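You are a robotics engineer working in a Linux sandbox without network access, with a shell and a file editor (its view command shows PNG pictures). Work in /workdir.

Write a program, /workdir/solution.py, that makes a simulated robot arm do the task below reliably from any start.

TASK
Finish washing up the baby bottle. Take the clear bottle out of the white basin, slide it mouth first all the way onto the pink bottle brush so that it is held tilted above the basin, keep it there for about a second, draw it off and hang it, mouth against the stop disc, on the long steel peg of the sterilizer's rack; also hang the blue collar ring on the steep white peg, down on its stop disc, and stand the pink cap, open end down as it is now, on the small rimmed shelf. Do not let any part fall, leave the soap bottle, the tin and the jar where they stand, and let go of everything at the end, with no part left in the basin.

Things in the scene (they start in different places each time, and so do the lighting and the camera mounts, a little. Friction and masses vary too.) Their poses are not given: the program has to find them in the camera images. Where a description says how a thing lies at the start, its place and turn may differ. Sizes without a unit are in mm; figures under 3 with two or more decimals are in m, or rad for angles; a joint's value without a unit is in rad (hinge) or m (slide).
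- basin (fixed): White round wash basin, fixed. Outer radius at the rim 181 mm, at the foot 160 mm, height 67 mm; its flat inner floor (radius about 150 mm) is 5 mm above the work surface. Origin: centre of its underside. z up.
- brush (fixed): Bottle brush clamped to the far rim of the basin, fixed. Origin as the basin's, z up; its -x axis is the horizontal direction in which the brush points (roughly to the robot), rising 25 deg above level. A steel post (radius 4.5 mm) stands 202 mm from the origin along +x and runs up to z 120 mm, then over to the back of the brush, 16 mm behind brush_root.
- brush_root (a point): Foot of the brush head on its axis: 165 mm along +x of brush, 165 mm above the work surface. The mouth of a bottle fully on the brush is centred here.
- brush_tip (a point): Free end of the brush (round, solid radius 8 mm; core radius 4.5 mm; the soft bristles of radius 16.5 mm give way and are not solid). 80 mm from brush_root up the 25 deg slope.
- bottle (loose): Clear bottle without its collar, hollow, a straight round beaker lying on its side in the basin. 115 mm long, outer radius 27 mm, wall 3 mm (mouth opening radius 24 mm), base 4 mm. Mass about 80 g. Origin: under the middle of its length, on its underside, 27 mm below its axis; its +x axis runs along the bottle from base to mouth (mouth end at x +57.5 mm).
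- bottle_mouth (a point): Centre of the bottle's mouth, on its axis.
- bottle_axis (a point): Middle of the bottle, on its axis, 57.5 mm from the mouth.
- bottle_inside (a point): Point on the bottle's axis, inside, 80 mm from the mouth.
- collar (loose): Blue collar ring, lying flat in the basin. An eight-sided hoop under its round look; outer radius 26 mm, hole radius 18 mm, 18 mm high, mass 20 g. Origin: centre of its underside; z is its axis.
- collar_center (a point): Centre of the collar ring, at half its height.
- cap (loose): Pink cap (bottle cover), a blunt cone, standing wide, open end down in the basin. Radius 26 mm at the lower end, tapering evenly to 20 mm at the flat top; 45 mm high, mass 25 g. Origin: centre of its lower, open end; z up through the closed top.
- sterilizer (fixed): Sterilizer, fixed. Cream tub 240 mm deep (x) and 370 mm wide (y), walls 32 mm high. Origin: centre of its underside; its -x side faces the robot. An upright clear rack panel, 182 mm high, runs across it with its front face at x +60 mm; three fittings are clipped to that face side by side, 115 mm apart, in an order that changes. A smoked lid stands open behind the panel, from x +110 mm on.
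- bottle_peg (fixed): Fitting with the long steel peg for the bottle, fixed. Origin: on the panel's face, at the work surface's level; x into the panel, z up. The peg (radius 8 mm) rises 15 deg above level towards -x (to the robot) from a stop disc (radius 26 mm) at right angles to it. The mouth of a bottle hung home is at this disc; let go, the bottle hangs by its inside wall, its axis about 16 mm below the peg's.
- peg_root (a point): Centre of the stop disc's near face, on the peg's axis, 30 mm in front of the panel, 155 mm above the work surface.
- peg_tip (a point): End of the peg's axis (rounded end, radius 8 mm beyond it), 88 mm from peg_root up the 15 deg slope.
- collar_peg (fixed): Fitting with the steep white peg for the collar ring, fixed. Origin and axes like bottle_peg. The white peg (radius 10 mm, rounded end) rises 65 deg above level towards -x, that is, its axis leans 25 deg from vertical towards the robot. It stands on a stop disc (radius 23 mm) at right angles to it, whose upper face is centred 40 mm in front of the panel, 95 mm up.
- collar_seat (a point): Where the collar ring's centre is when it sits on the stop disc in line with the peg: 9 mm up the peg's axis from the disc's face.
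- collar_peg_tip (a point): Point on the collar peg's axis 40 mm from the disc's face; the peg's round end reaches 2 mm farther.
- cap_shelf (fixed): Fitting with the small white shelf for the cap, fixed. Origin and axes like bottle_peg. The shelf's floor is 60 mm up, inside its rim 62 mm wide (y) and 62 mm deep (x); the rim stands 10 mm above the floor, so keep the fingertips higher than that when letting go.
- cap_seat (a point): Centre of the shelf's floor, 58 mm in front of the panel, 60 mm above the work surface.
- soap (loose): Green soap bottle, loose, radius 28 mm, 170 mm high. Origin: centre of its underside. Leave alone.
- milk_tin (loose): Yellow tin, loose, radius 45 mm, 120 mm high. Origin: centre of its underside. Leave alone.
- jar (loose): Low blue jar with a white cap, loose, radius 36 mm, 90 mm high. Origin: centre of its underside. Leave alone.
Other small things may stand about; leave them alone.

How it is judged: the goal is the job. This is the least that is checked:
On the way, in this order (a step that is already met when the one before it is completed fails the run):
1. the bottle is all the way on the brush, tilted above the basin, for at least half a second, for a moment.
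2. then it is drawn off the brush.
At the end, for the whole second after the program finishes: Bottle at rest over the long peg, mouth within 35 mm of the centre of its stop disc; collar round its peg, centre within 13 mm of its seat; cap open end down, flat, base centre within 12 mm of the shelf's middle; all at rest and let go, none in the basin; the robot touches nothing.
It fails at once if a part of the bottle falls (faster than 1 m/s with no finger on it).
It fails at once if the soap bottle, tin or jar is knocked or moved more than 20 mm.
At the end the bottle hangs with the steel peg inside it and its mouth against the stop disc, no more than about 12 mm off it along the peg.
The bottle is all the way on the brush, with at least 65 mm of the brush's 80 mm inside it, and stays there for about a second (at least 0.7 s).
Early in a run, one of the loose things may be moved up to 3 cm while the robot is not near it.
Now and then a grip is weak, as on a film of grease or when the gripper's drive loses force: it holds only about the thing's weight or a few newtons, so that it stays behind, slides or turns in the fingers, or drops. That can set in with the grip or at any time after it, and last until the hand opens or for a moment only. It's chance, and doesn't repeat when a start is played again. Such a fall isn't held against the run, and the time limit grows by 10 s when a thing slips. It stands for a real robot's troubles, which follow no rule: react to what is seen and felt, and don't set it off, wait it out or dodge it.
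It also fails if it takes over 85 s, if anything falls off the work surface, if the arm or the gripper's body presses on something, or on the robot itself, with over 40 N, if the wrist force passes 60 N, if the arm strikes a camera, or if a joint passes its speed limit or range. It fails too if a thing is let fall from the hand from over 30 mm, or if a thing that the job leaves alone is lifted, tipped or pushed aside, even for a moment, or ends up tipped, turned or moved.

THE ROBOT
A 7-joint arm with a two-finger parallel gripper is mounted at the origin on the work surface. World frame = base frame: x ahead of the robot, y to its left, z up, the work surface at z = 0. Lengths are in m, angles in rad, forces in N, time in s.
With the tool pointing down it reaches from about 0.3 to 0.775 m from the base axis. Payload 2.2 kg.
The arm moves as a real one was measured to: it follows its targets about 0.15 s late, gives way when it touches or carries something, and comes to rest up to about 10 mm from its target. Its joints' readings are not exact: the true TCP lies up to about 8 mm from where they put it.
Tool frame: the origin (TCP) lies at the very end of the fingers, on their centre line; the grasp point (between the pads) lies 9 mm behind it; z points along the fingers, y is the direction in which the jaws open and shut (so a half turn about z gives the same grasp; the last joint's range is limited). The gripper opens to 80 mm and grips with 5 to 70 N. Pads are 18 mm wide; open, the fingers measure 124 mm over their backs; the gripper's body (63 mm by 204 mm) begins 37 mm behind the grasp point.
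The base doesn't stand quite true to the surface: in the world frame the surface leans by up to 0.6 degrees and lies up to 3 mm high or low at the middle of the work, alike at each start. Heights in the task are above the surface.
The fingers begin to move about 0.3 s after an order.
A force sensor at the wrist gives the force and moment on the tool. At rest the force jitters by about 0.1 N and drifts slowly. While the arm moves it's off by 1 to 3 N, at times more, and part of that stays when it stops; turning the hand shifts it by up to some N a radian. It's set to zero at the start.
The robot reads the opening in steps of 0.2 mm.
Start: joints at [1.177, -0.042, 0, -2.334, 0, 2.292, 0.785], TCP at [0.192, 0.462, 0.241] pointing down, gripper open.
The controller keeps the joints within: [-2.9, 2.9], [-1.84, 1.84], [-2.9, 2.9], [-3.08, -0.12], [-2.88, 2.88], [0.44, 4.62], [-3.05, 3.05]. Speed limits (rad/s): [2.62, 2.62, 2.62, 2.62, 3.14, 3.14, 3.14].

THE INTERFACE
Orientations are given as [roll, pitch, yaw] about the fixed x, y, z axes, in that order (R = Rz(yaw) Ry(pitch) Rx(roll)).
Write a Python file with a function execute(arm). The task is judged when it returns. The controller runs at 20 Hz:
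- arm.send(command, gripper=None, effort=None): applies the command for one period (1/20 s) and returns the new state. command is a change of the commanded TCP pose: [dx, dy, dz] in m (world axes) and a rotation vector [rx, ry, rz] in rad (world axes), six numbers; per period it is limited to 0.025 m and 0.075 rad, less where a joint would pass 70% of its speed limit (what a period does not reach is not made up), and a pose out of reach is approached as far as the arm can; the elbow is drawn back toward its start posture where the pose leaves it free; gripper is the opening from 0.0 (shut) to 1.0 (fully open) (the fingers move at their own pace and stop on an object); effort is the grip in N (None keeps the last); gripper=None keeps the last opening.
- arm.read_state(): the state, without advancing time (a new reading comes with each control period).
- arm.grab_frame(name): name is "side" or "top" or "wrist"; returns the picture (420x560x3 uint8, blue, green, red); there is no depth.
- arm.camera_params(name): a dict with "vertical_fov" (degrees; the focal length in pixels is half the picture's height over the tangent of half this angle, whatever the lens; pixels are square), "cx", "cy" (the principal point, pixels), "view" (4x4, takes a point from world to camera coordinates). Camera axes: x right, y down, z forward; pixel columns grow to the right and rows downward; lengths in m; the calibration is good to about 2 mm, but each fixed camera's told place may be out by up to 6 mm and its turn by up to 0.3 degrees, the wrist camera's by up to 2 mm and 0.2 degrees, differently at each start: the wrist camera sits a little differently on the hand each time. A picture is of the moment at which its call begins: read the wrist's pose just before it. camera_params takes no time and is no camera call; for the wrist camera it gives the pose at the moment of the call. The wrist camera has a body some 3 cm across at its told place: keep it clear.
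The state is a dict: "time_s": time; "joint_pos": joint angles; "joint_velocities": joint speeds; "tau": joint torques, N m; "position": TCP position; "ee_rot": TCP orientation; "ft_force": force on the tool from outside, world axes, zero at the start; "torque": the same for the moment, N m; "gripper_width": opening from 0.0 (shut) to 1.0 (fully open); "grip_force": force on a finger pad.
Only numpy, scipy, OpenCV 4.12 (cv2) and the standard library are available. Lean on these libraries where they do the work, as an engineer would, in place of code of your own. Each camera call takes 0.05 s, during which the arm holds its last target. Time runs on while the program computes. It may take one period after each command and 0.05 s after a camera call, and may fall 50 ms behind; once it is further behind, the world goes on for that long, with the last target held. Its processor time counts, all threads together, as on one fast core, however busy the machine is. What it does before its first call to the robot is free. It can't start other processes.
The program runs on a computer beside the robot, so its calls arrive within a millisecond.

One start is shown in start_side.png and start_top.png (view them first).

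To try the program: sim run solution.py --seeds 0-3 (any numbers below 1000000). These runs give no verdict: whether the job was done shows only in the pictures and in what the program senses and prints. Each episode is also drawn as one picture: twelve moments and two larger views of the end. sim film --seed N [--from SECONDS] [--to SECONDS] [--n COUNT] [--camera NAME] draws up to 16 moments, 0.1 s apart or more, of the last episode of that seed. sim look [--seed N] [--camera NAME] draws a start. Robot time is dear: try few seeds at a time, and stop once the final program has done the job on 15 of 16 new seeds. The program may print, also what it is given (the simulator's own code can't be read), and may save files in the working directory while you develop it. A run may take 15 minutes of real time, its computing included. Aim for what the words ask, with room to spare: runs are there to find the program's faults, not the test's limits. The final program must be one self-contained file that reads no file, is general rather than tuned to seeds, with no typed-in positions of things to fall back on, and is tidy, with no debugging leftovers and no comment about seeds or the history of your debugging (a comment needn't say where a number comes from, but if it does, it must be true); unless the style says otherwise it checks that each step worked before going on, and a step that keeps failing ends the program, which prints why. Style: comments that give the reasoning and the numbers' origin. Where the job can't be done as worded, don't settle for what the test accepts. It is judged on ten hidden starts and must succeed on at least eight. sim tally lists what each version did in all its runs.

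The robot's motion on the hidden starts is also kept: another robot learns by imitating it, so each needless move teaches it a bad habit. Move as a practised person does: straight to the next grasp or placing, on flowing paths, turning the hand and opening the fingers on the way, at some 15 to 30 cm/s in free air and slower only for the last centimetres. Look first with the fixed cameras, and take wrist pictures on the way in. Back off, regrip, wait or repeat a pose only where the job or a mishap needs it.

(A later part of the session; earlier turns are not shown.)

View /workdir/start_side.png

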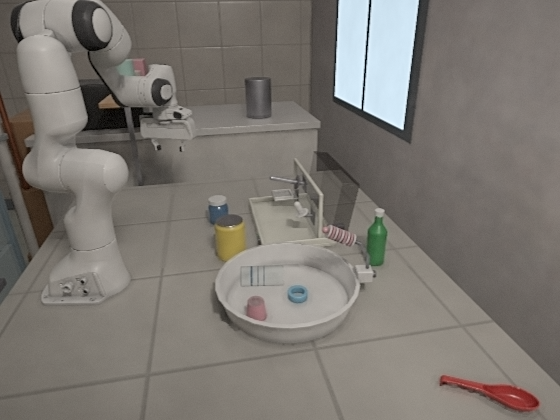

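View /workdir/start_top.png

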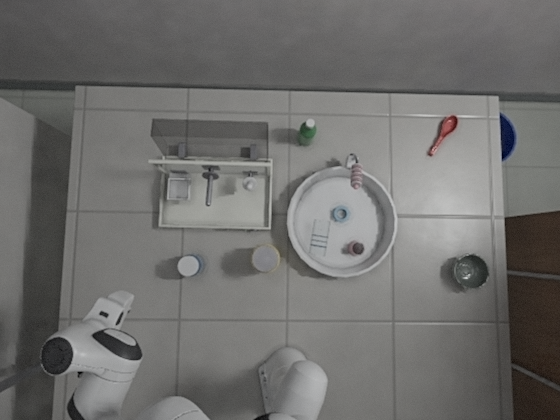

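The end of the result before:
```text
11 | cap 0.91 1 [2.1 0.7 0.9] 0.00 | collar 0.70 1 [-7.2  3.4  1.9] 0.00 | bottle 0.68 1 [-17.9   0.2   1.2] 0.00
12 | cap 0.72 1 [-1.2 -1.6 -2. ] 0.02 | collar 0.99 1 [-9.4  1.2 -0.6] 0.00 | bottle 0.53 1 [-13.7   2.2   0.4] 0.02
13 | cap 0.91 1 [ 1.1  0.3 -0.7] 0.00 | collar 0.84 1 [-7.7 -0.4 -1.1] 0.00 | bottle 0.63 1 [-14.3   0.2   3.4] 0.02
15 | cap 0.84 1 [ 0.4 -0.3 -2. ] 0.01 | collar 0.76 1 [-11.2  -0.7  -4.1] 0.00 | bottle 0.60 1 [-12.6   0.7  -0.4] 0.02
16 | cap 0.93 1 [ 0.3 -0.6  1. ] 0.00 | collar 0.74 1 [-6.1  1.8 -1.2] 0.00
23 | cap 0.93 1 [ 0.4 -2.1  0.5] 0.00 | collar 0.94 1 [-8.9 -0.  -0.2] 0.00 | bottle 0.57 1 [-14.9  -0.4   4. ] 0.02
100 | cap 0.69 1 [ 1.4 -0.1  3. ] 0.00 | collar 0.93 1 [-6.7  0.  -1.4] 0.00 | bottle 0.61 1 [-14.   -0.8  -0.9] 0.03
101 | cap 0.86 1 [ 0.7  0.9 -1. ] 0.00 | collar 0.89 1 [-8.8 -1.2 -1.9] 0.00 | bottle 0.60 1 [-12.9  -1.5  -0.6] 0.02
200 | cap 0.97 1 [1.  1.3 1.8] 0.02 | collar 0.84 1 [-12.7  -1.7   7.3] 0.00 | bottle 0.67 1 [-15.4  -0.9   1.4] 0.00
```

```bash
cd /workdir; grep -n "def at_home" -A28 solution.py; awk 'length>120' solution.py; wc -l solution.py; sim tally | tail -30
```

```text
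607:    def at_home(self, name):
608-        """Whether a part sits on its fitting. Round its peg and this low, the collar can only be on its disc."""
609-        on = inv(self.spot(name, "fitting")) @ self.poses[name]
610-        if name == "collar":
611-            return norm(middle(name, on) - Z * 9 * MM) < 15 * MM
612-        sideways, along, tilt = {"cap": (9, 5, 0.12), "bottle": (24, 9, 0.3)}[name]
613-        return norm(on[:2, 3]) < sideways * MM and abs(on[2, 3]) < along * MM and angle(on[:3, 2], Z) < tilt
614-
615-    def station_at(self, point):
616-        return min(("basin", "rack"), key=lambda s: norm(self.poses[s][:2, 3] - point[:2]))
617-
618-    def obstacles(self, without=(), poses=None):
619-        poses = self.poses | (poses or {})
620-        clouds = {"basin": put(poses["basin"], BASIN_SOLID), "brush": put(poses["basin"], BRUSH_SOLID),
621-                  "rack": put(poses["rack"], RACK_SOLID)}
622-        clouds |= {name + " fitting": put(self.spot(name, "fitting"), FITTING_SOLIDS[name]) for name in PARTS}
623-        clouds |= {name: put(poses[name], SOLIDS[name]) for name in SOLIDS}
624-        return np.vstack([cloud for name, cloud in clouds.items() if name not in without])
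625-
626-
627-# ------------------------------------------------------------------------------------- planning
628-
629-# Boxes in the tool frame: centre, half sizes, rounding. The wrist above the gripper is a Franka's.
630-HAND = np.array([[0, 0, -92, 31.5, 102, 46, 6], [0, 0, -200, 50, 50, 80, 35], [0, 45, -150, 28, 47, 20, 15],
631-                 [69.5, -19, -92.6, 18, 18, 18, 8]]) * MM
632-OPENING = 74 * MM               # 10 mm to spare on each side of a part
633-FINGERS = np.array([[0, side * 48, -23, 10, 11, 23, 4] for side in (-1, 1)]) * MM
634-FLIP = frame(rotvec=X * np.pi)
635-ROOMY = 6 * MM                  # a grasp or placing with this much clearance is good enough
1520 solution.py
version 1, dev/grab.py: 1 runs, on seeds 0; peak wrist force 0 N, highest fall 0 mm, largest shift of a thing to be left alone 0 mm
version 2, dev/survey.py: 4 runs, on seeds 0-3; peak wrist force 1 N, highest fall 0 mm, largest shift of a thing to be left alone 0 mm
version 3, dev/grab.py: 24 runs, on seeds 4-27; peak wrist force 0 N, highest fall 0 mm, largest shift of a thing to be left alone 0 mm
version 4, dev/rec.py: 2 runs, on seeds 0-1; peak wrist force 8 N, highest fall 1 mm, largest shift of a thing to be left alone 0 mm
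version 5, dev/rec.py: 5 runs, on seeds 1-3,6,10; peak wrist force 9 N, highest fall 1 mm, largest shift of a thing to be left alone 0 mm
version 6, dev/rec.py: 3 runs, on seeds 4-5,7; peak wrist force 11 N, highest fall 1 mm, largest shift of a thing to be left alone 0 mm
version 7, dev/rec.py: 3 runs, on seeds 8-9,11; peak wrist force 7 N, highest fall 182 mm, largest shift of a thing to be left alone 0 mm
version 8, dev/rec.py: 4 runs, on seeds 12-13,23; peak wrist force 16 N, highest fall 9 mm, largest shift of a thing to be left alone 0 mm
version 9, dev/rec.py: 7 runs, on seeds 13-14,16,23,100-101,200; peak wrist force 10 N, highest fall 156 mm, largest shift of a thing to be left alone 5 mm
version 10, dev/moved.py: 1 runs, on seeds 15; peak wrist force 6 N, highest fall 2 mm, largest shift of a thing to be left alone 0 mm
version 11, solution.py: 4 runs, on seeds 200-203; peak wrist force 9 N, highest fall 3 mm, largest shift of a thing to be left alone 0 mm
The program as it stands hasn't run.
```

```bash
cd /workdir; python3 - <<'E'
s=open('solution.py').read()
s=s.replace('''        """Whether a part sits on its fitting. Round its peg and this low, the collar can only be on its disc."""''','''        """Whether a part sits on its fitting. The collar may lie 8 mm off its peg's axis, and its depth in the
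        pictures is uncertain; round its peg and this low, it can only be on its disc."""''')
s=s.replace("Z * 9 * MM) < 15 * MM","Z * 9 * MM) < 18 * MM")
s=s.replace('{"cap": (9, 5, 0.12)','{"cap": (9, 6, 0.12)')
open('solution.py','w').write(s)
E
python3 -m py_compile solution.py; awk 'length>120' solution.py; sim run solution.py --seeds 300-303
```

```text
seed 300: ran (35.81 s, 0.91 s of it while the program computed)
  peaks (forces smoothed over 0.04 s; joint_speed as a share of its limit): {'wrist_N': 6.66, 'joint_speed': 0.53}
  printed:
     12.8 s  cap: in place
     22.5 s  collar: in place
     28.5 s  bottle: washed
     34.5 s  bottle: in place
     34.5 s  all done
seed 301: ran (37.92 s, 0.47 s of it while the program computed)
  peaks (forces smoothed over 0.04 s; joint_speed as a share of its limit): {'wrist_N': 6.25, 'joint_speed': 0.53}
  printed:
     11.8 s  cap: in place
     18.4 s  collar: the grip has gone slack
     23.0 s  collar: in place
     30.9 s  bottle: washed
     36.6 s  bottle: in place
     36.6 s  all done
seed 302: ran (39.76 s, 1.01 s of it while the program computed)
  peaks (forces smoothed over 0.04 s; joint_speed as a share of its limit): {'wrist_N': 7.67, 'joint_speed': 0.56}
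  printed:
     12.7 s  cap: in place
     23.3 s  collar: in place
     31.1 s  bottle: washed
     38.4 s  bottle: in place
     38.4 s  all done
seed 303: ran (37.83 s, 0.88 s of it while the program computed)
  peaks (forces smoothed over 0.04 s; joint_speed as a share of its limit): {'wrist_N': 6.01, 'joint_speed': 0.46}
  printed:
     12.5 s  cap: in place
     21.9 s  collar: in place
     30.7 s  bottle: washed
     36.5 s  bottle: in place
     36.5 s  all done
seed 300 drawn, picture: /workdir/pics/film_62_300.png
seed 301 drawn, picture: /workdir/pics/film_62_301.png
seed 302 drawn, picture: /workdir/pics/film_62_302.png
seed 303 drawn, picture: /workdir/pics/film_62_303.png
4 run
```

View /workdir/pics/film_62_300.png

View /workdir/pics/film_62_301.png

View /workdir/pics/film_62_302.png

View /workdir/pics/film_62_303.png

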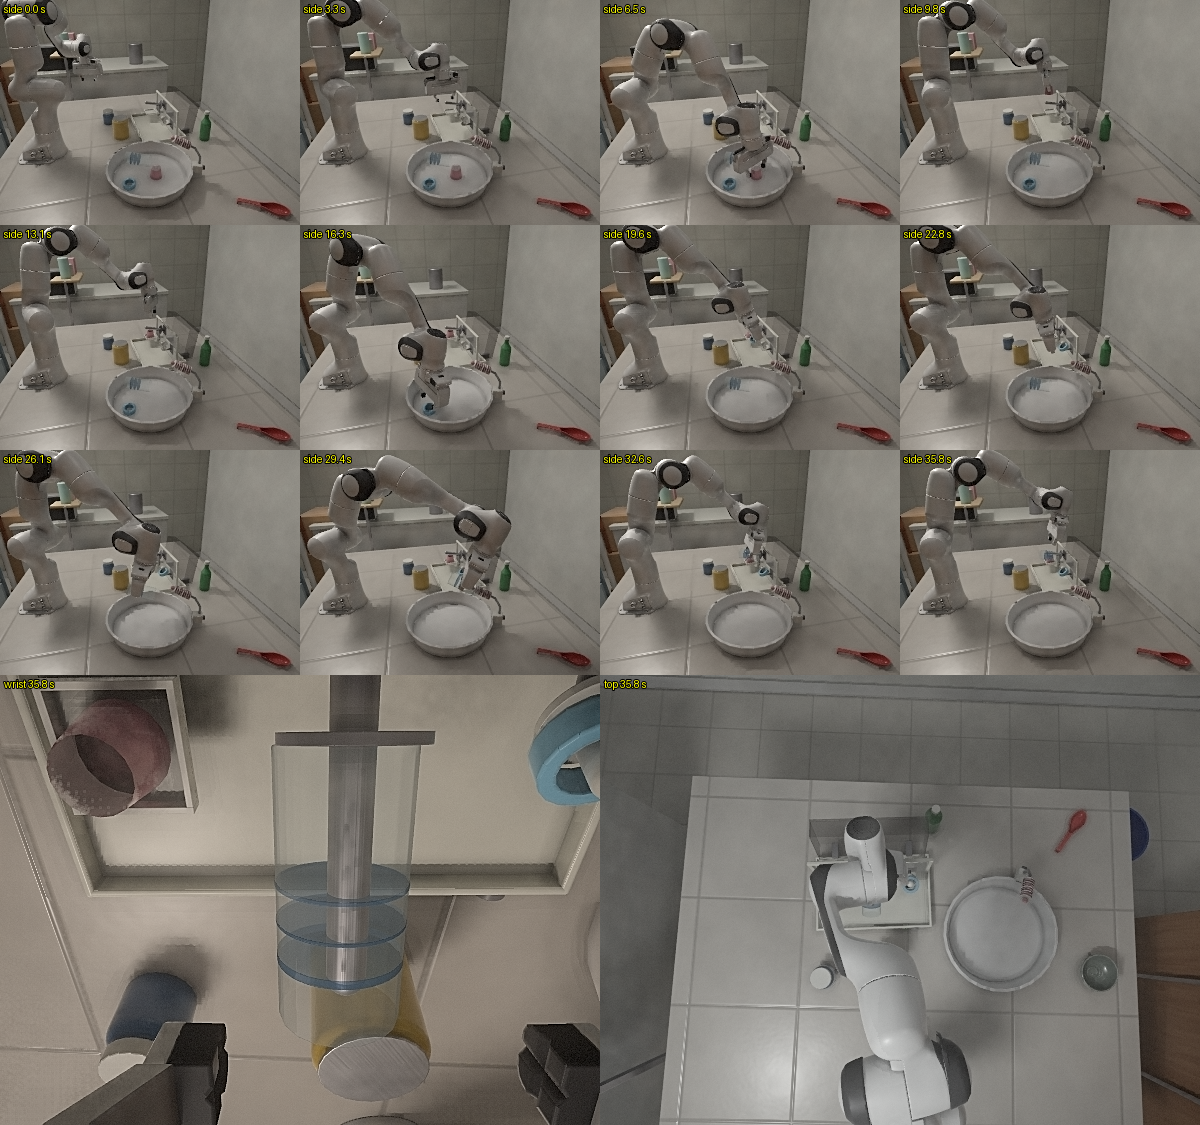

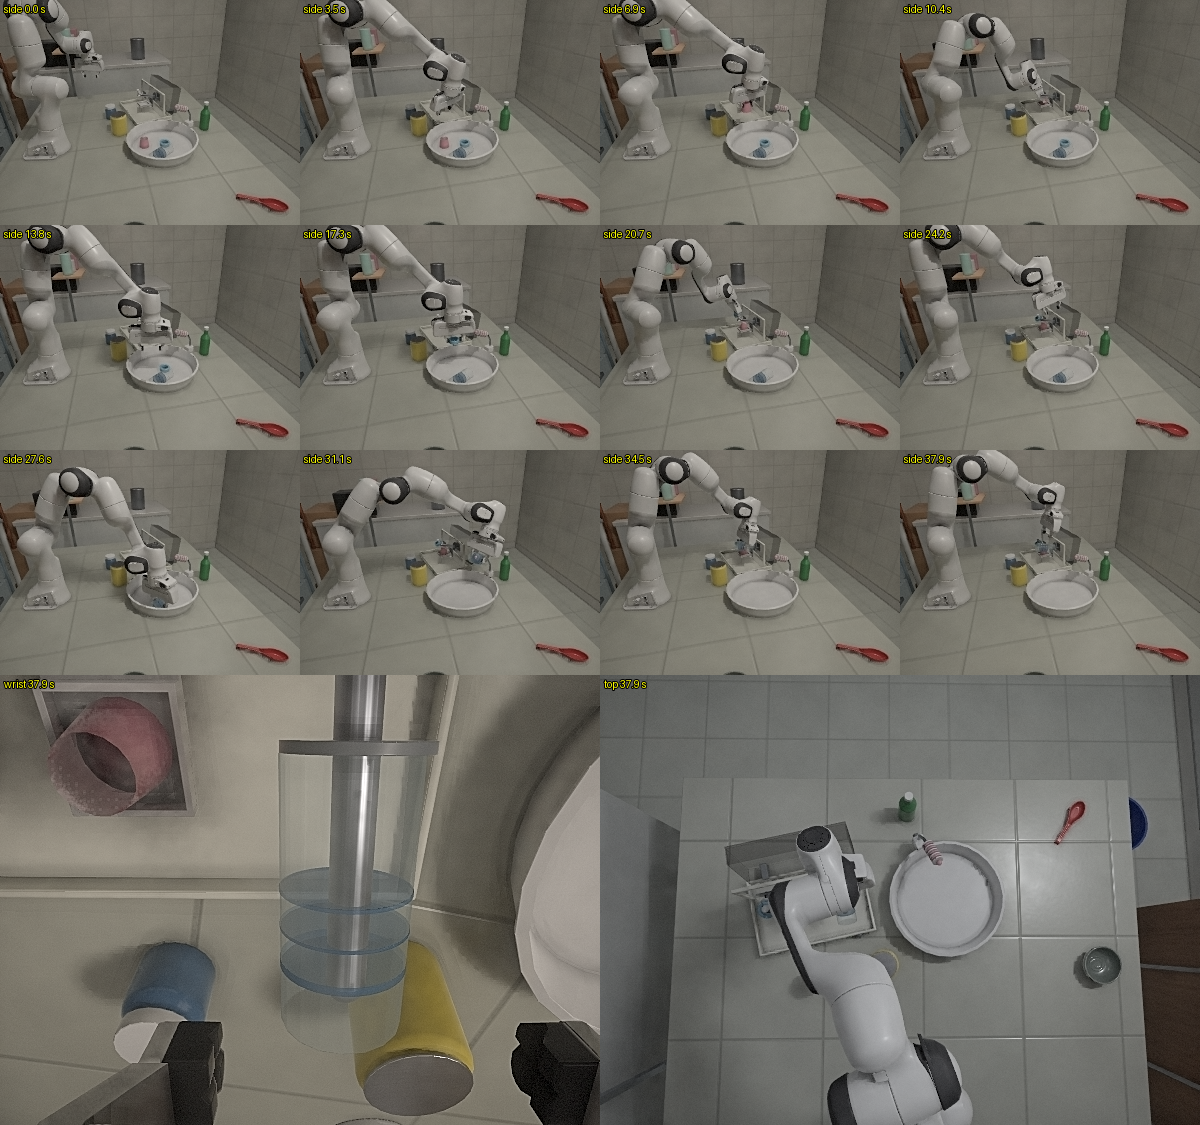

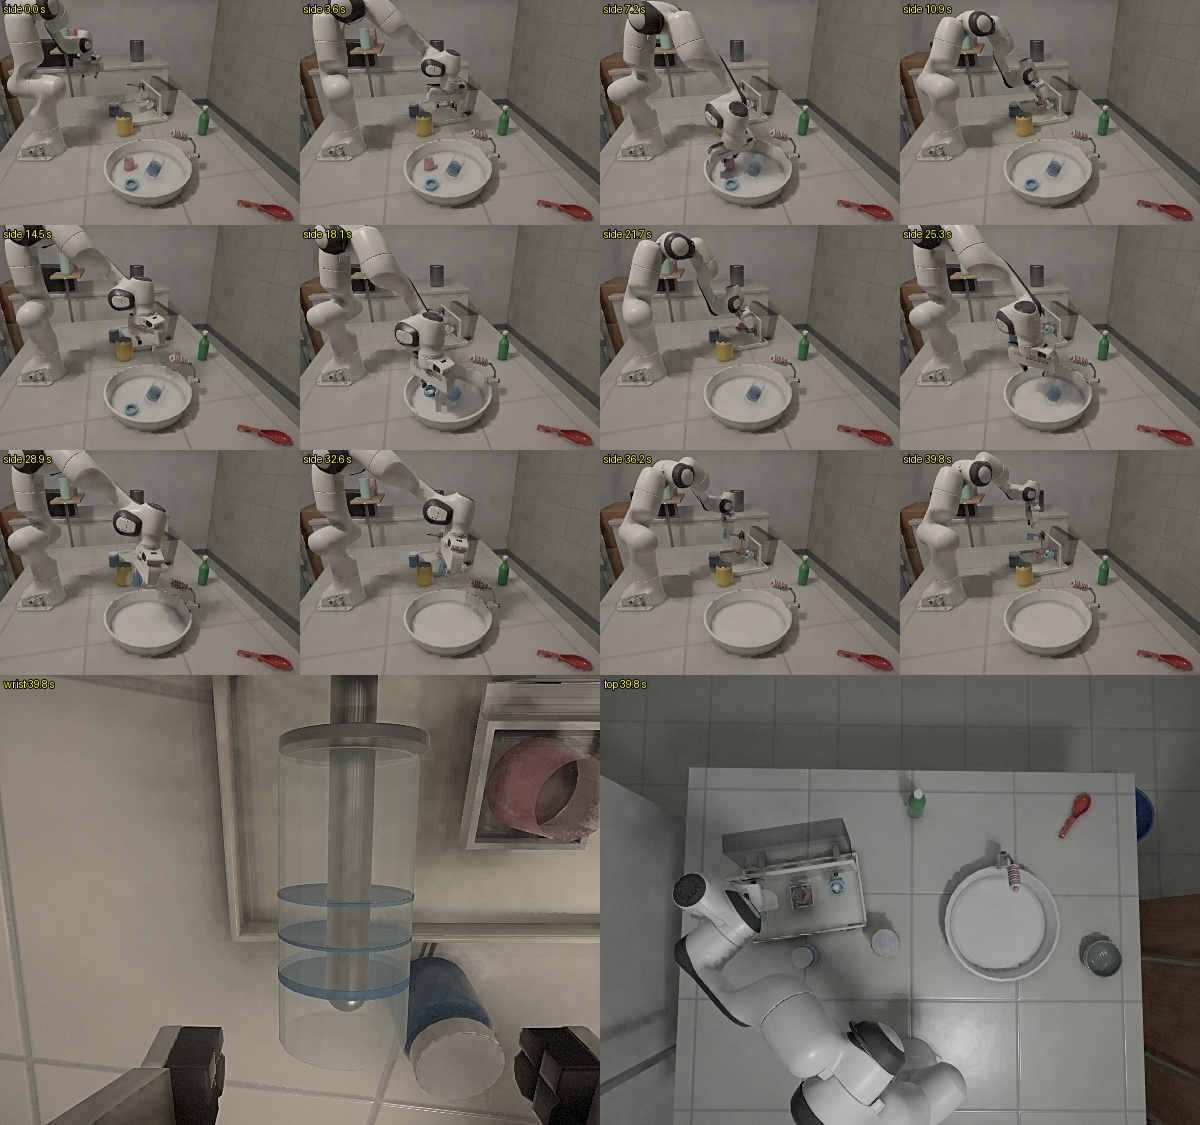

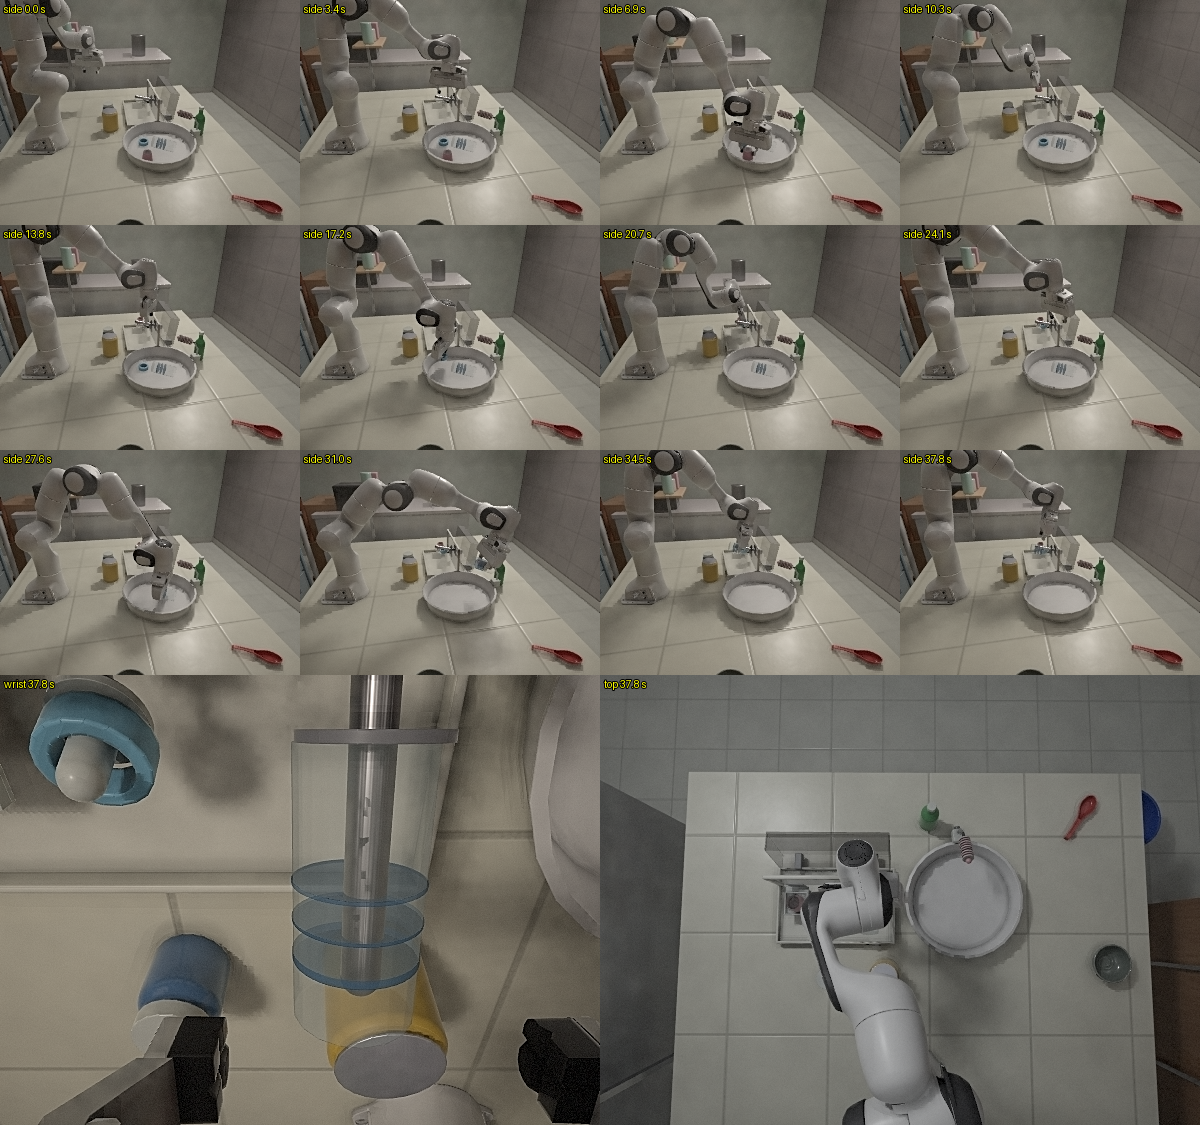

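```bash
cd /workdir; sim film --seed 301 --from 17.5 --to 24 --n 12 --camera wrist; sim run solution.py --seeds 304-307
```

```text
picture: /workdir/pics/part_2_301.png
seed 304: ran (37.08 s, 0.78 s of it while the program computed)
  peaks (forces smoothed over 0.04 s; joint_speed as a share of its limit): {'wrist_N': 9.3, 'joint_speed': 0.39}
  printed:
     12.6 s  cap: in place
     22.6 s  collar: in place
     29.6 s  bottle: washed
     35.7 s  bottle: in place
     35.7 s  all done
seed 305: ran (38.09 s, 0.59 s of it while the program computed)
  peaks (forces smoothed over 0.04 s; joint_speed as a share of its limit): {'wrist_N': 5.25, 'joint_speed': 0.49}
  printed:
     11.5 s  cap: in place
     22.2 s  collar: in place
     30.5 s  bottle: washed
     36.7 s  bottle: in place
     36.7 s  all done
seed 306: ran (40.68 s, 0.58 s of it while the program computed)
  peaks (forces smoothed over 0.04 s; joint_speed as a share of its limit): {'wrist_N': 5.26, 'joint_speed': 0.54}
  printed:
     12.6 s  cap: in place
     24.1 s  collar: in place
     32.5 s  bottle: washed
     39.3 s  bottle: in place
     39.3 s  all done
seed 307: ran (40.15 s, 0.45 s of it while the program computed)
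  peaks (forces smoothed over 0.04 s; joint_speed as a share of its limit): {'wrist_N': 5.79, 'joint_speed': 0.47}
  printed:
     13.6 s  cap: in place
     25.2 s  collar: in place
     32.9 s  bottle: washed
     38.8 s  bottle: in place
     38.8 s  all done
seed 304 drawn, picture: /workdir/pics/film_66_304.png
seed 305 drawn, picture: /workdir/pics/film_66_305.png
seed 306 drawn, picture: /workdir/pics/film_66_306.png
seed 307 drawn, picture: /workdir/pics/film_66_307.png
4 run
```

View /workdir/pics/part_2_301.png

View /workdir/pics/film_66_304.png

View /workdir/pics/film_66_305.png

View /workdir/pics/film_66_306.png

View /workdir/pics/film_66_307.png

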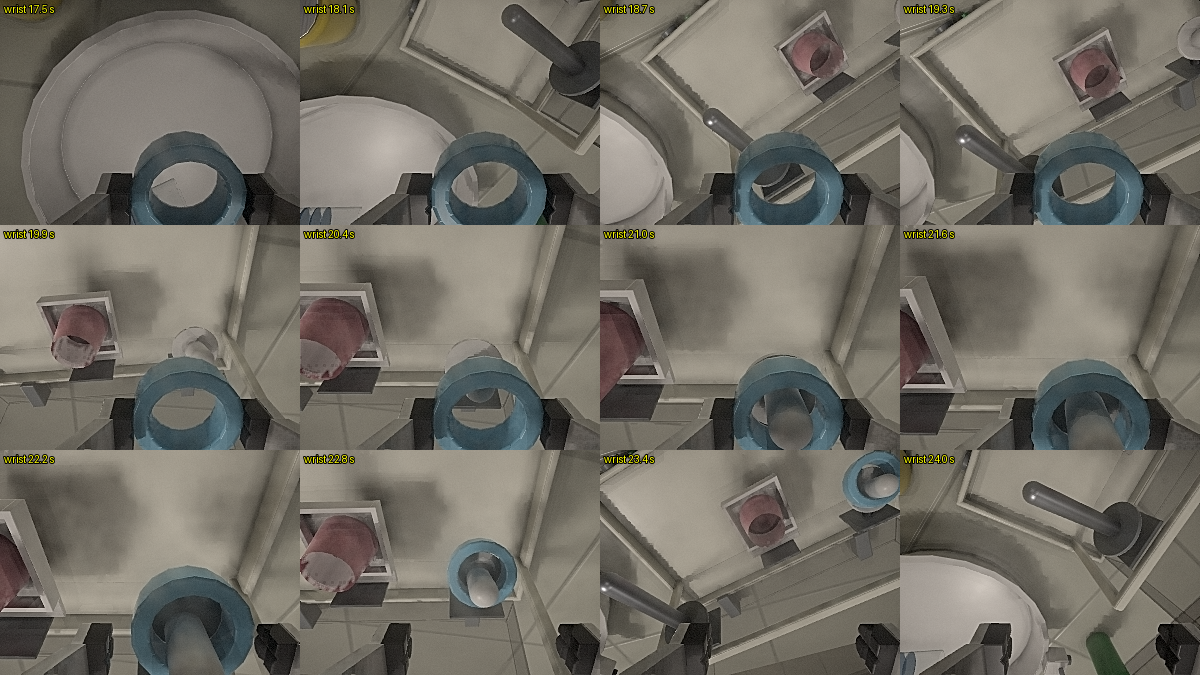

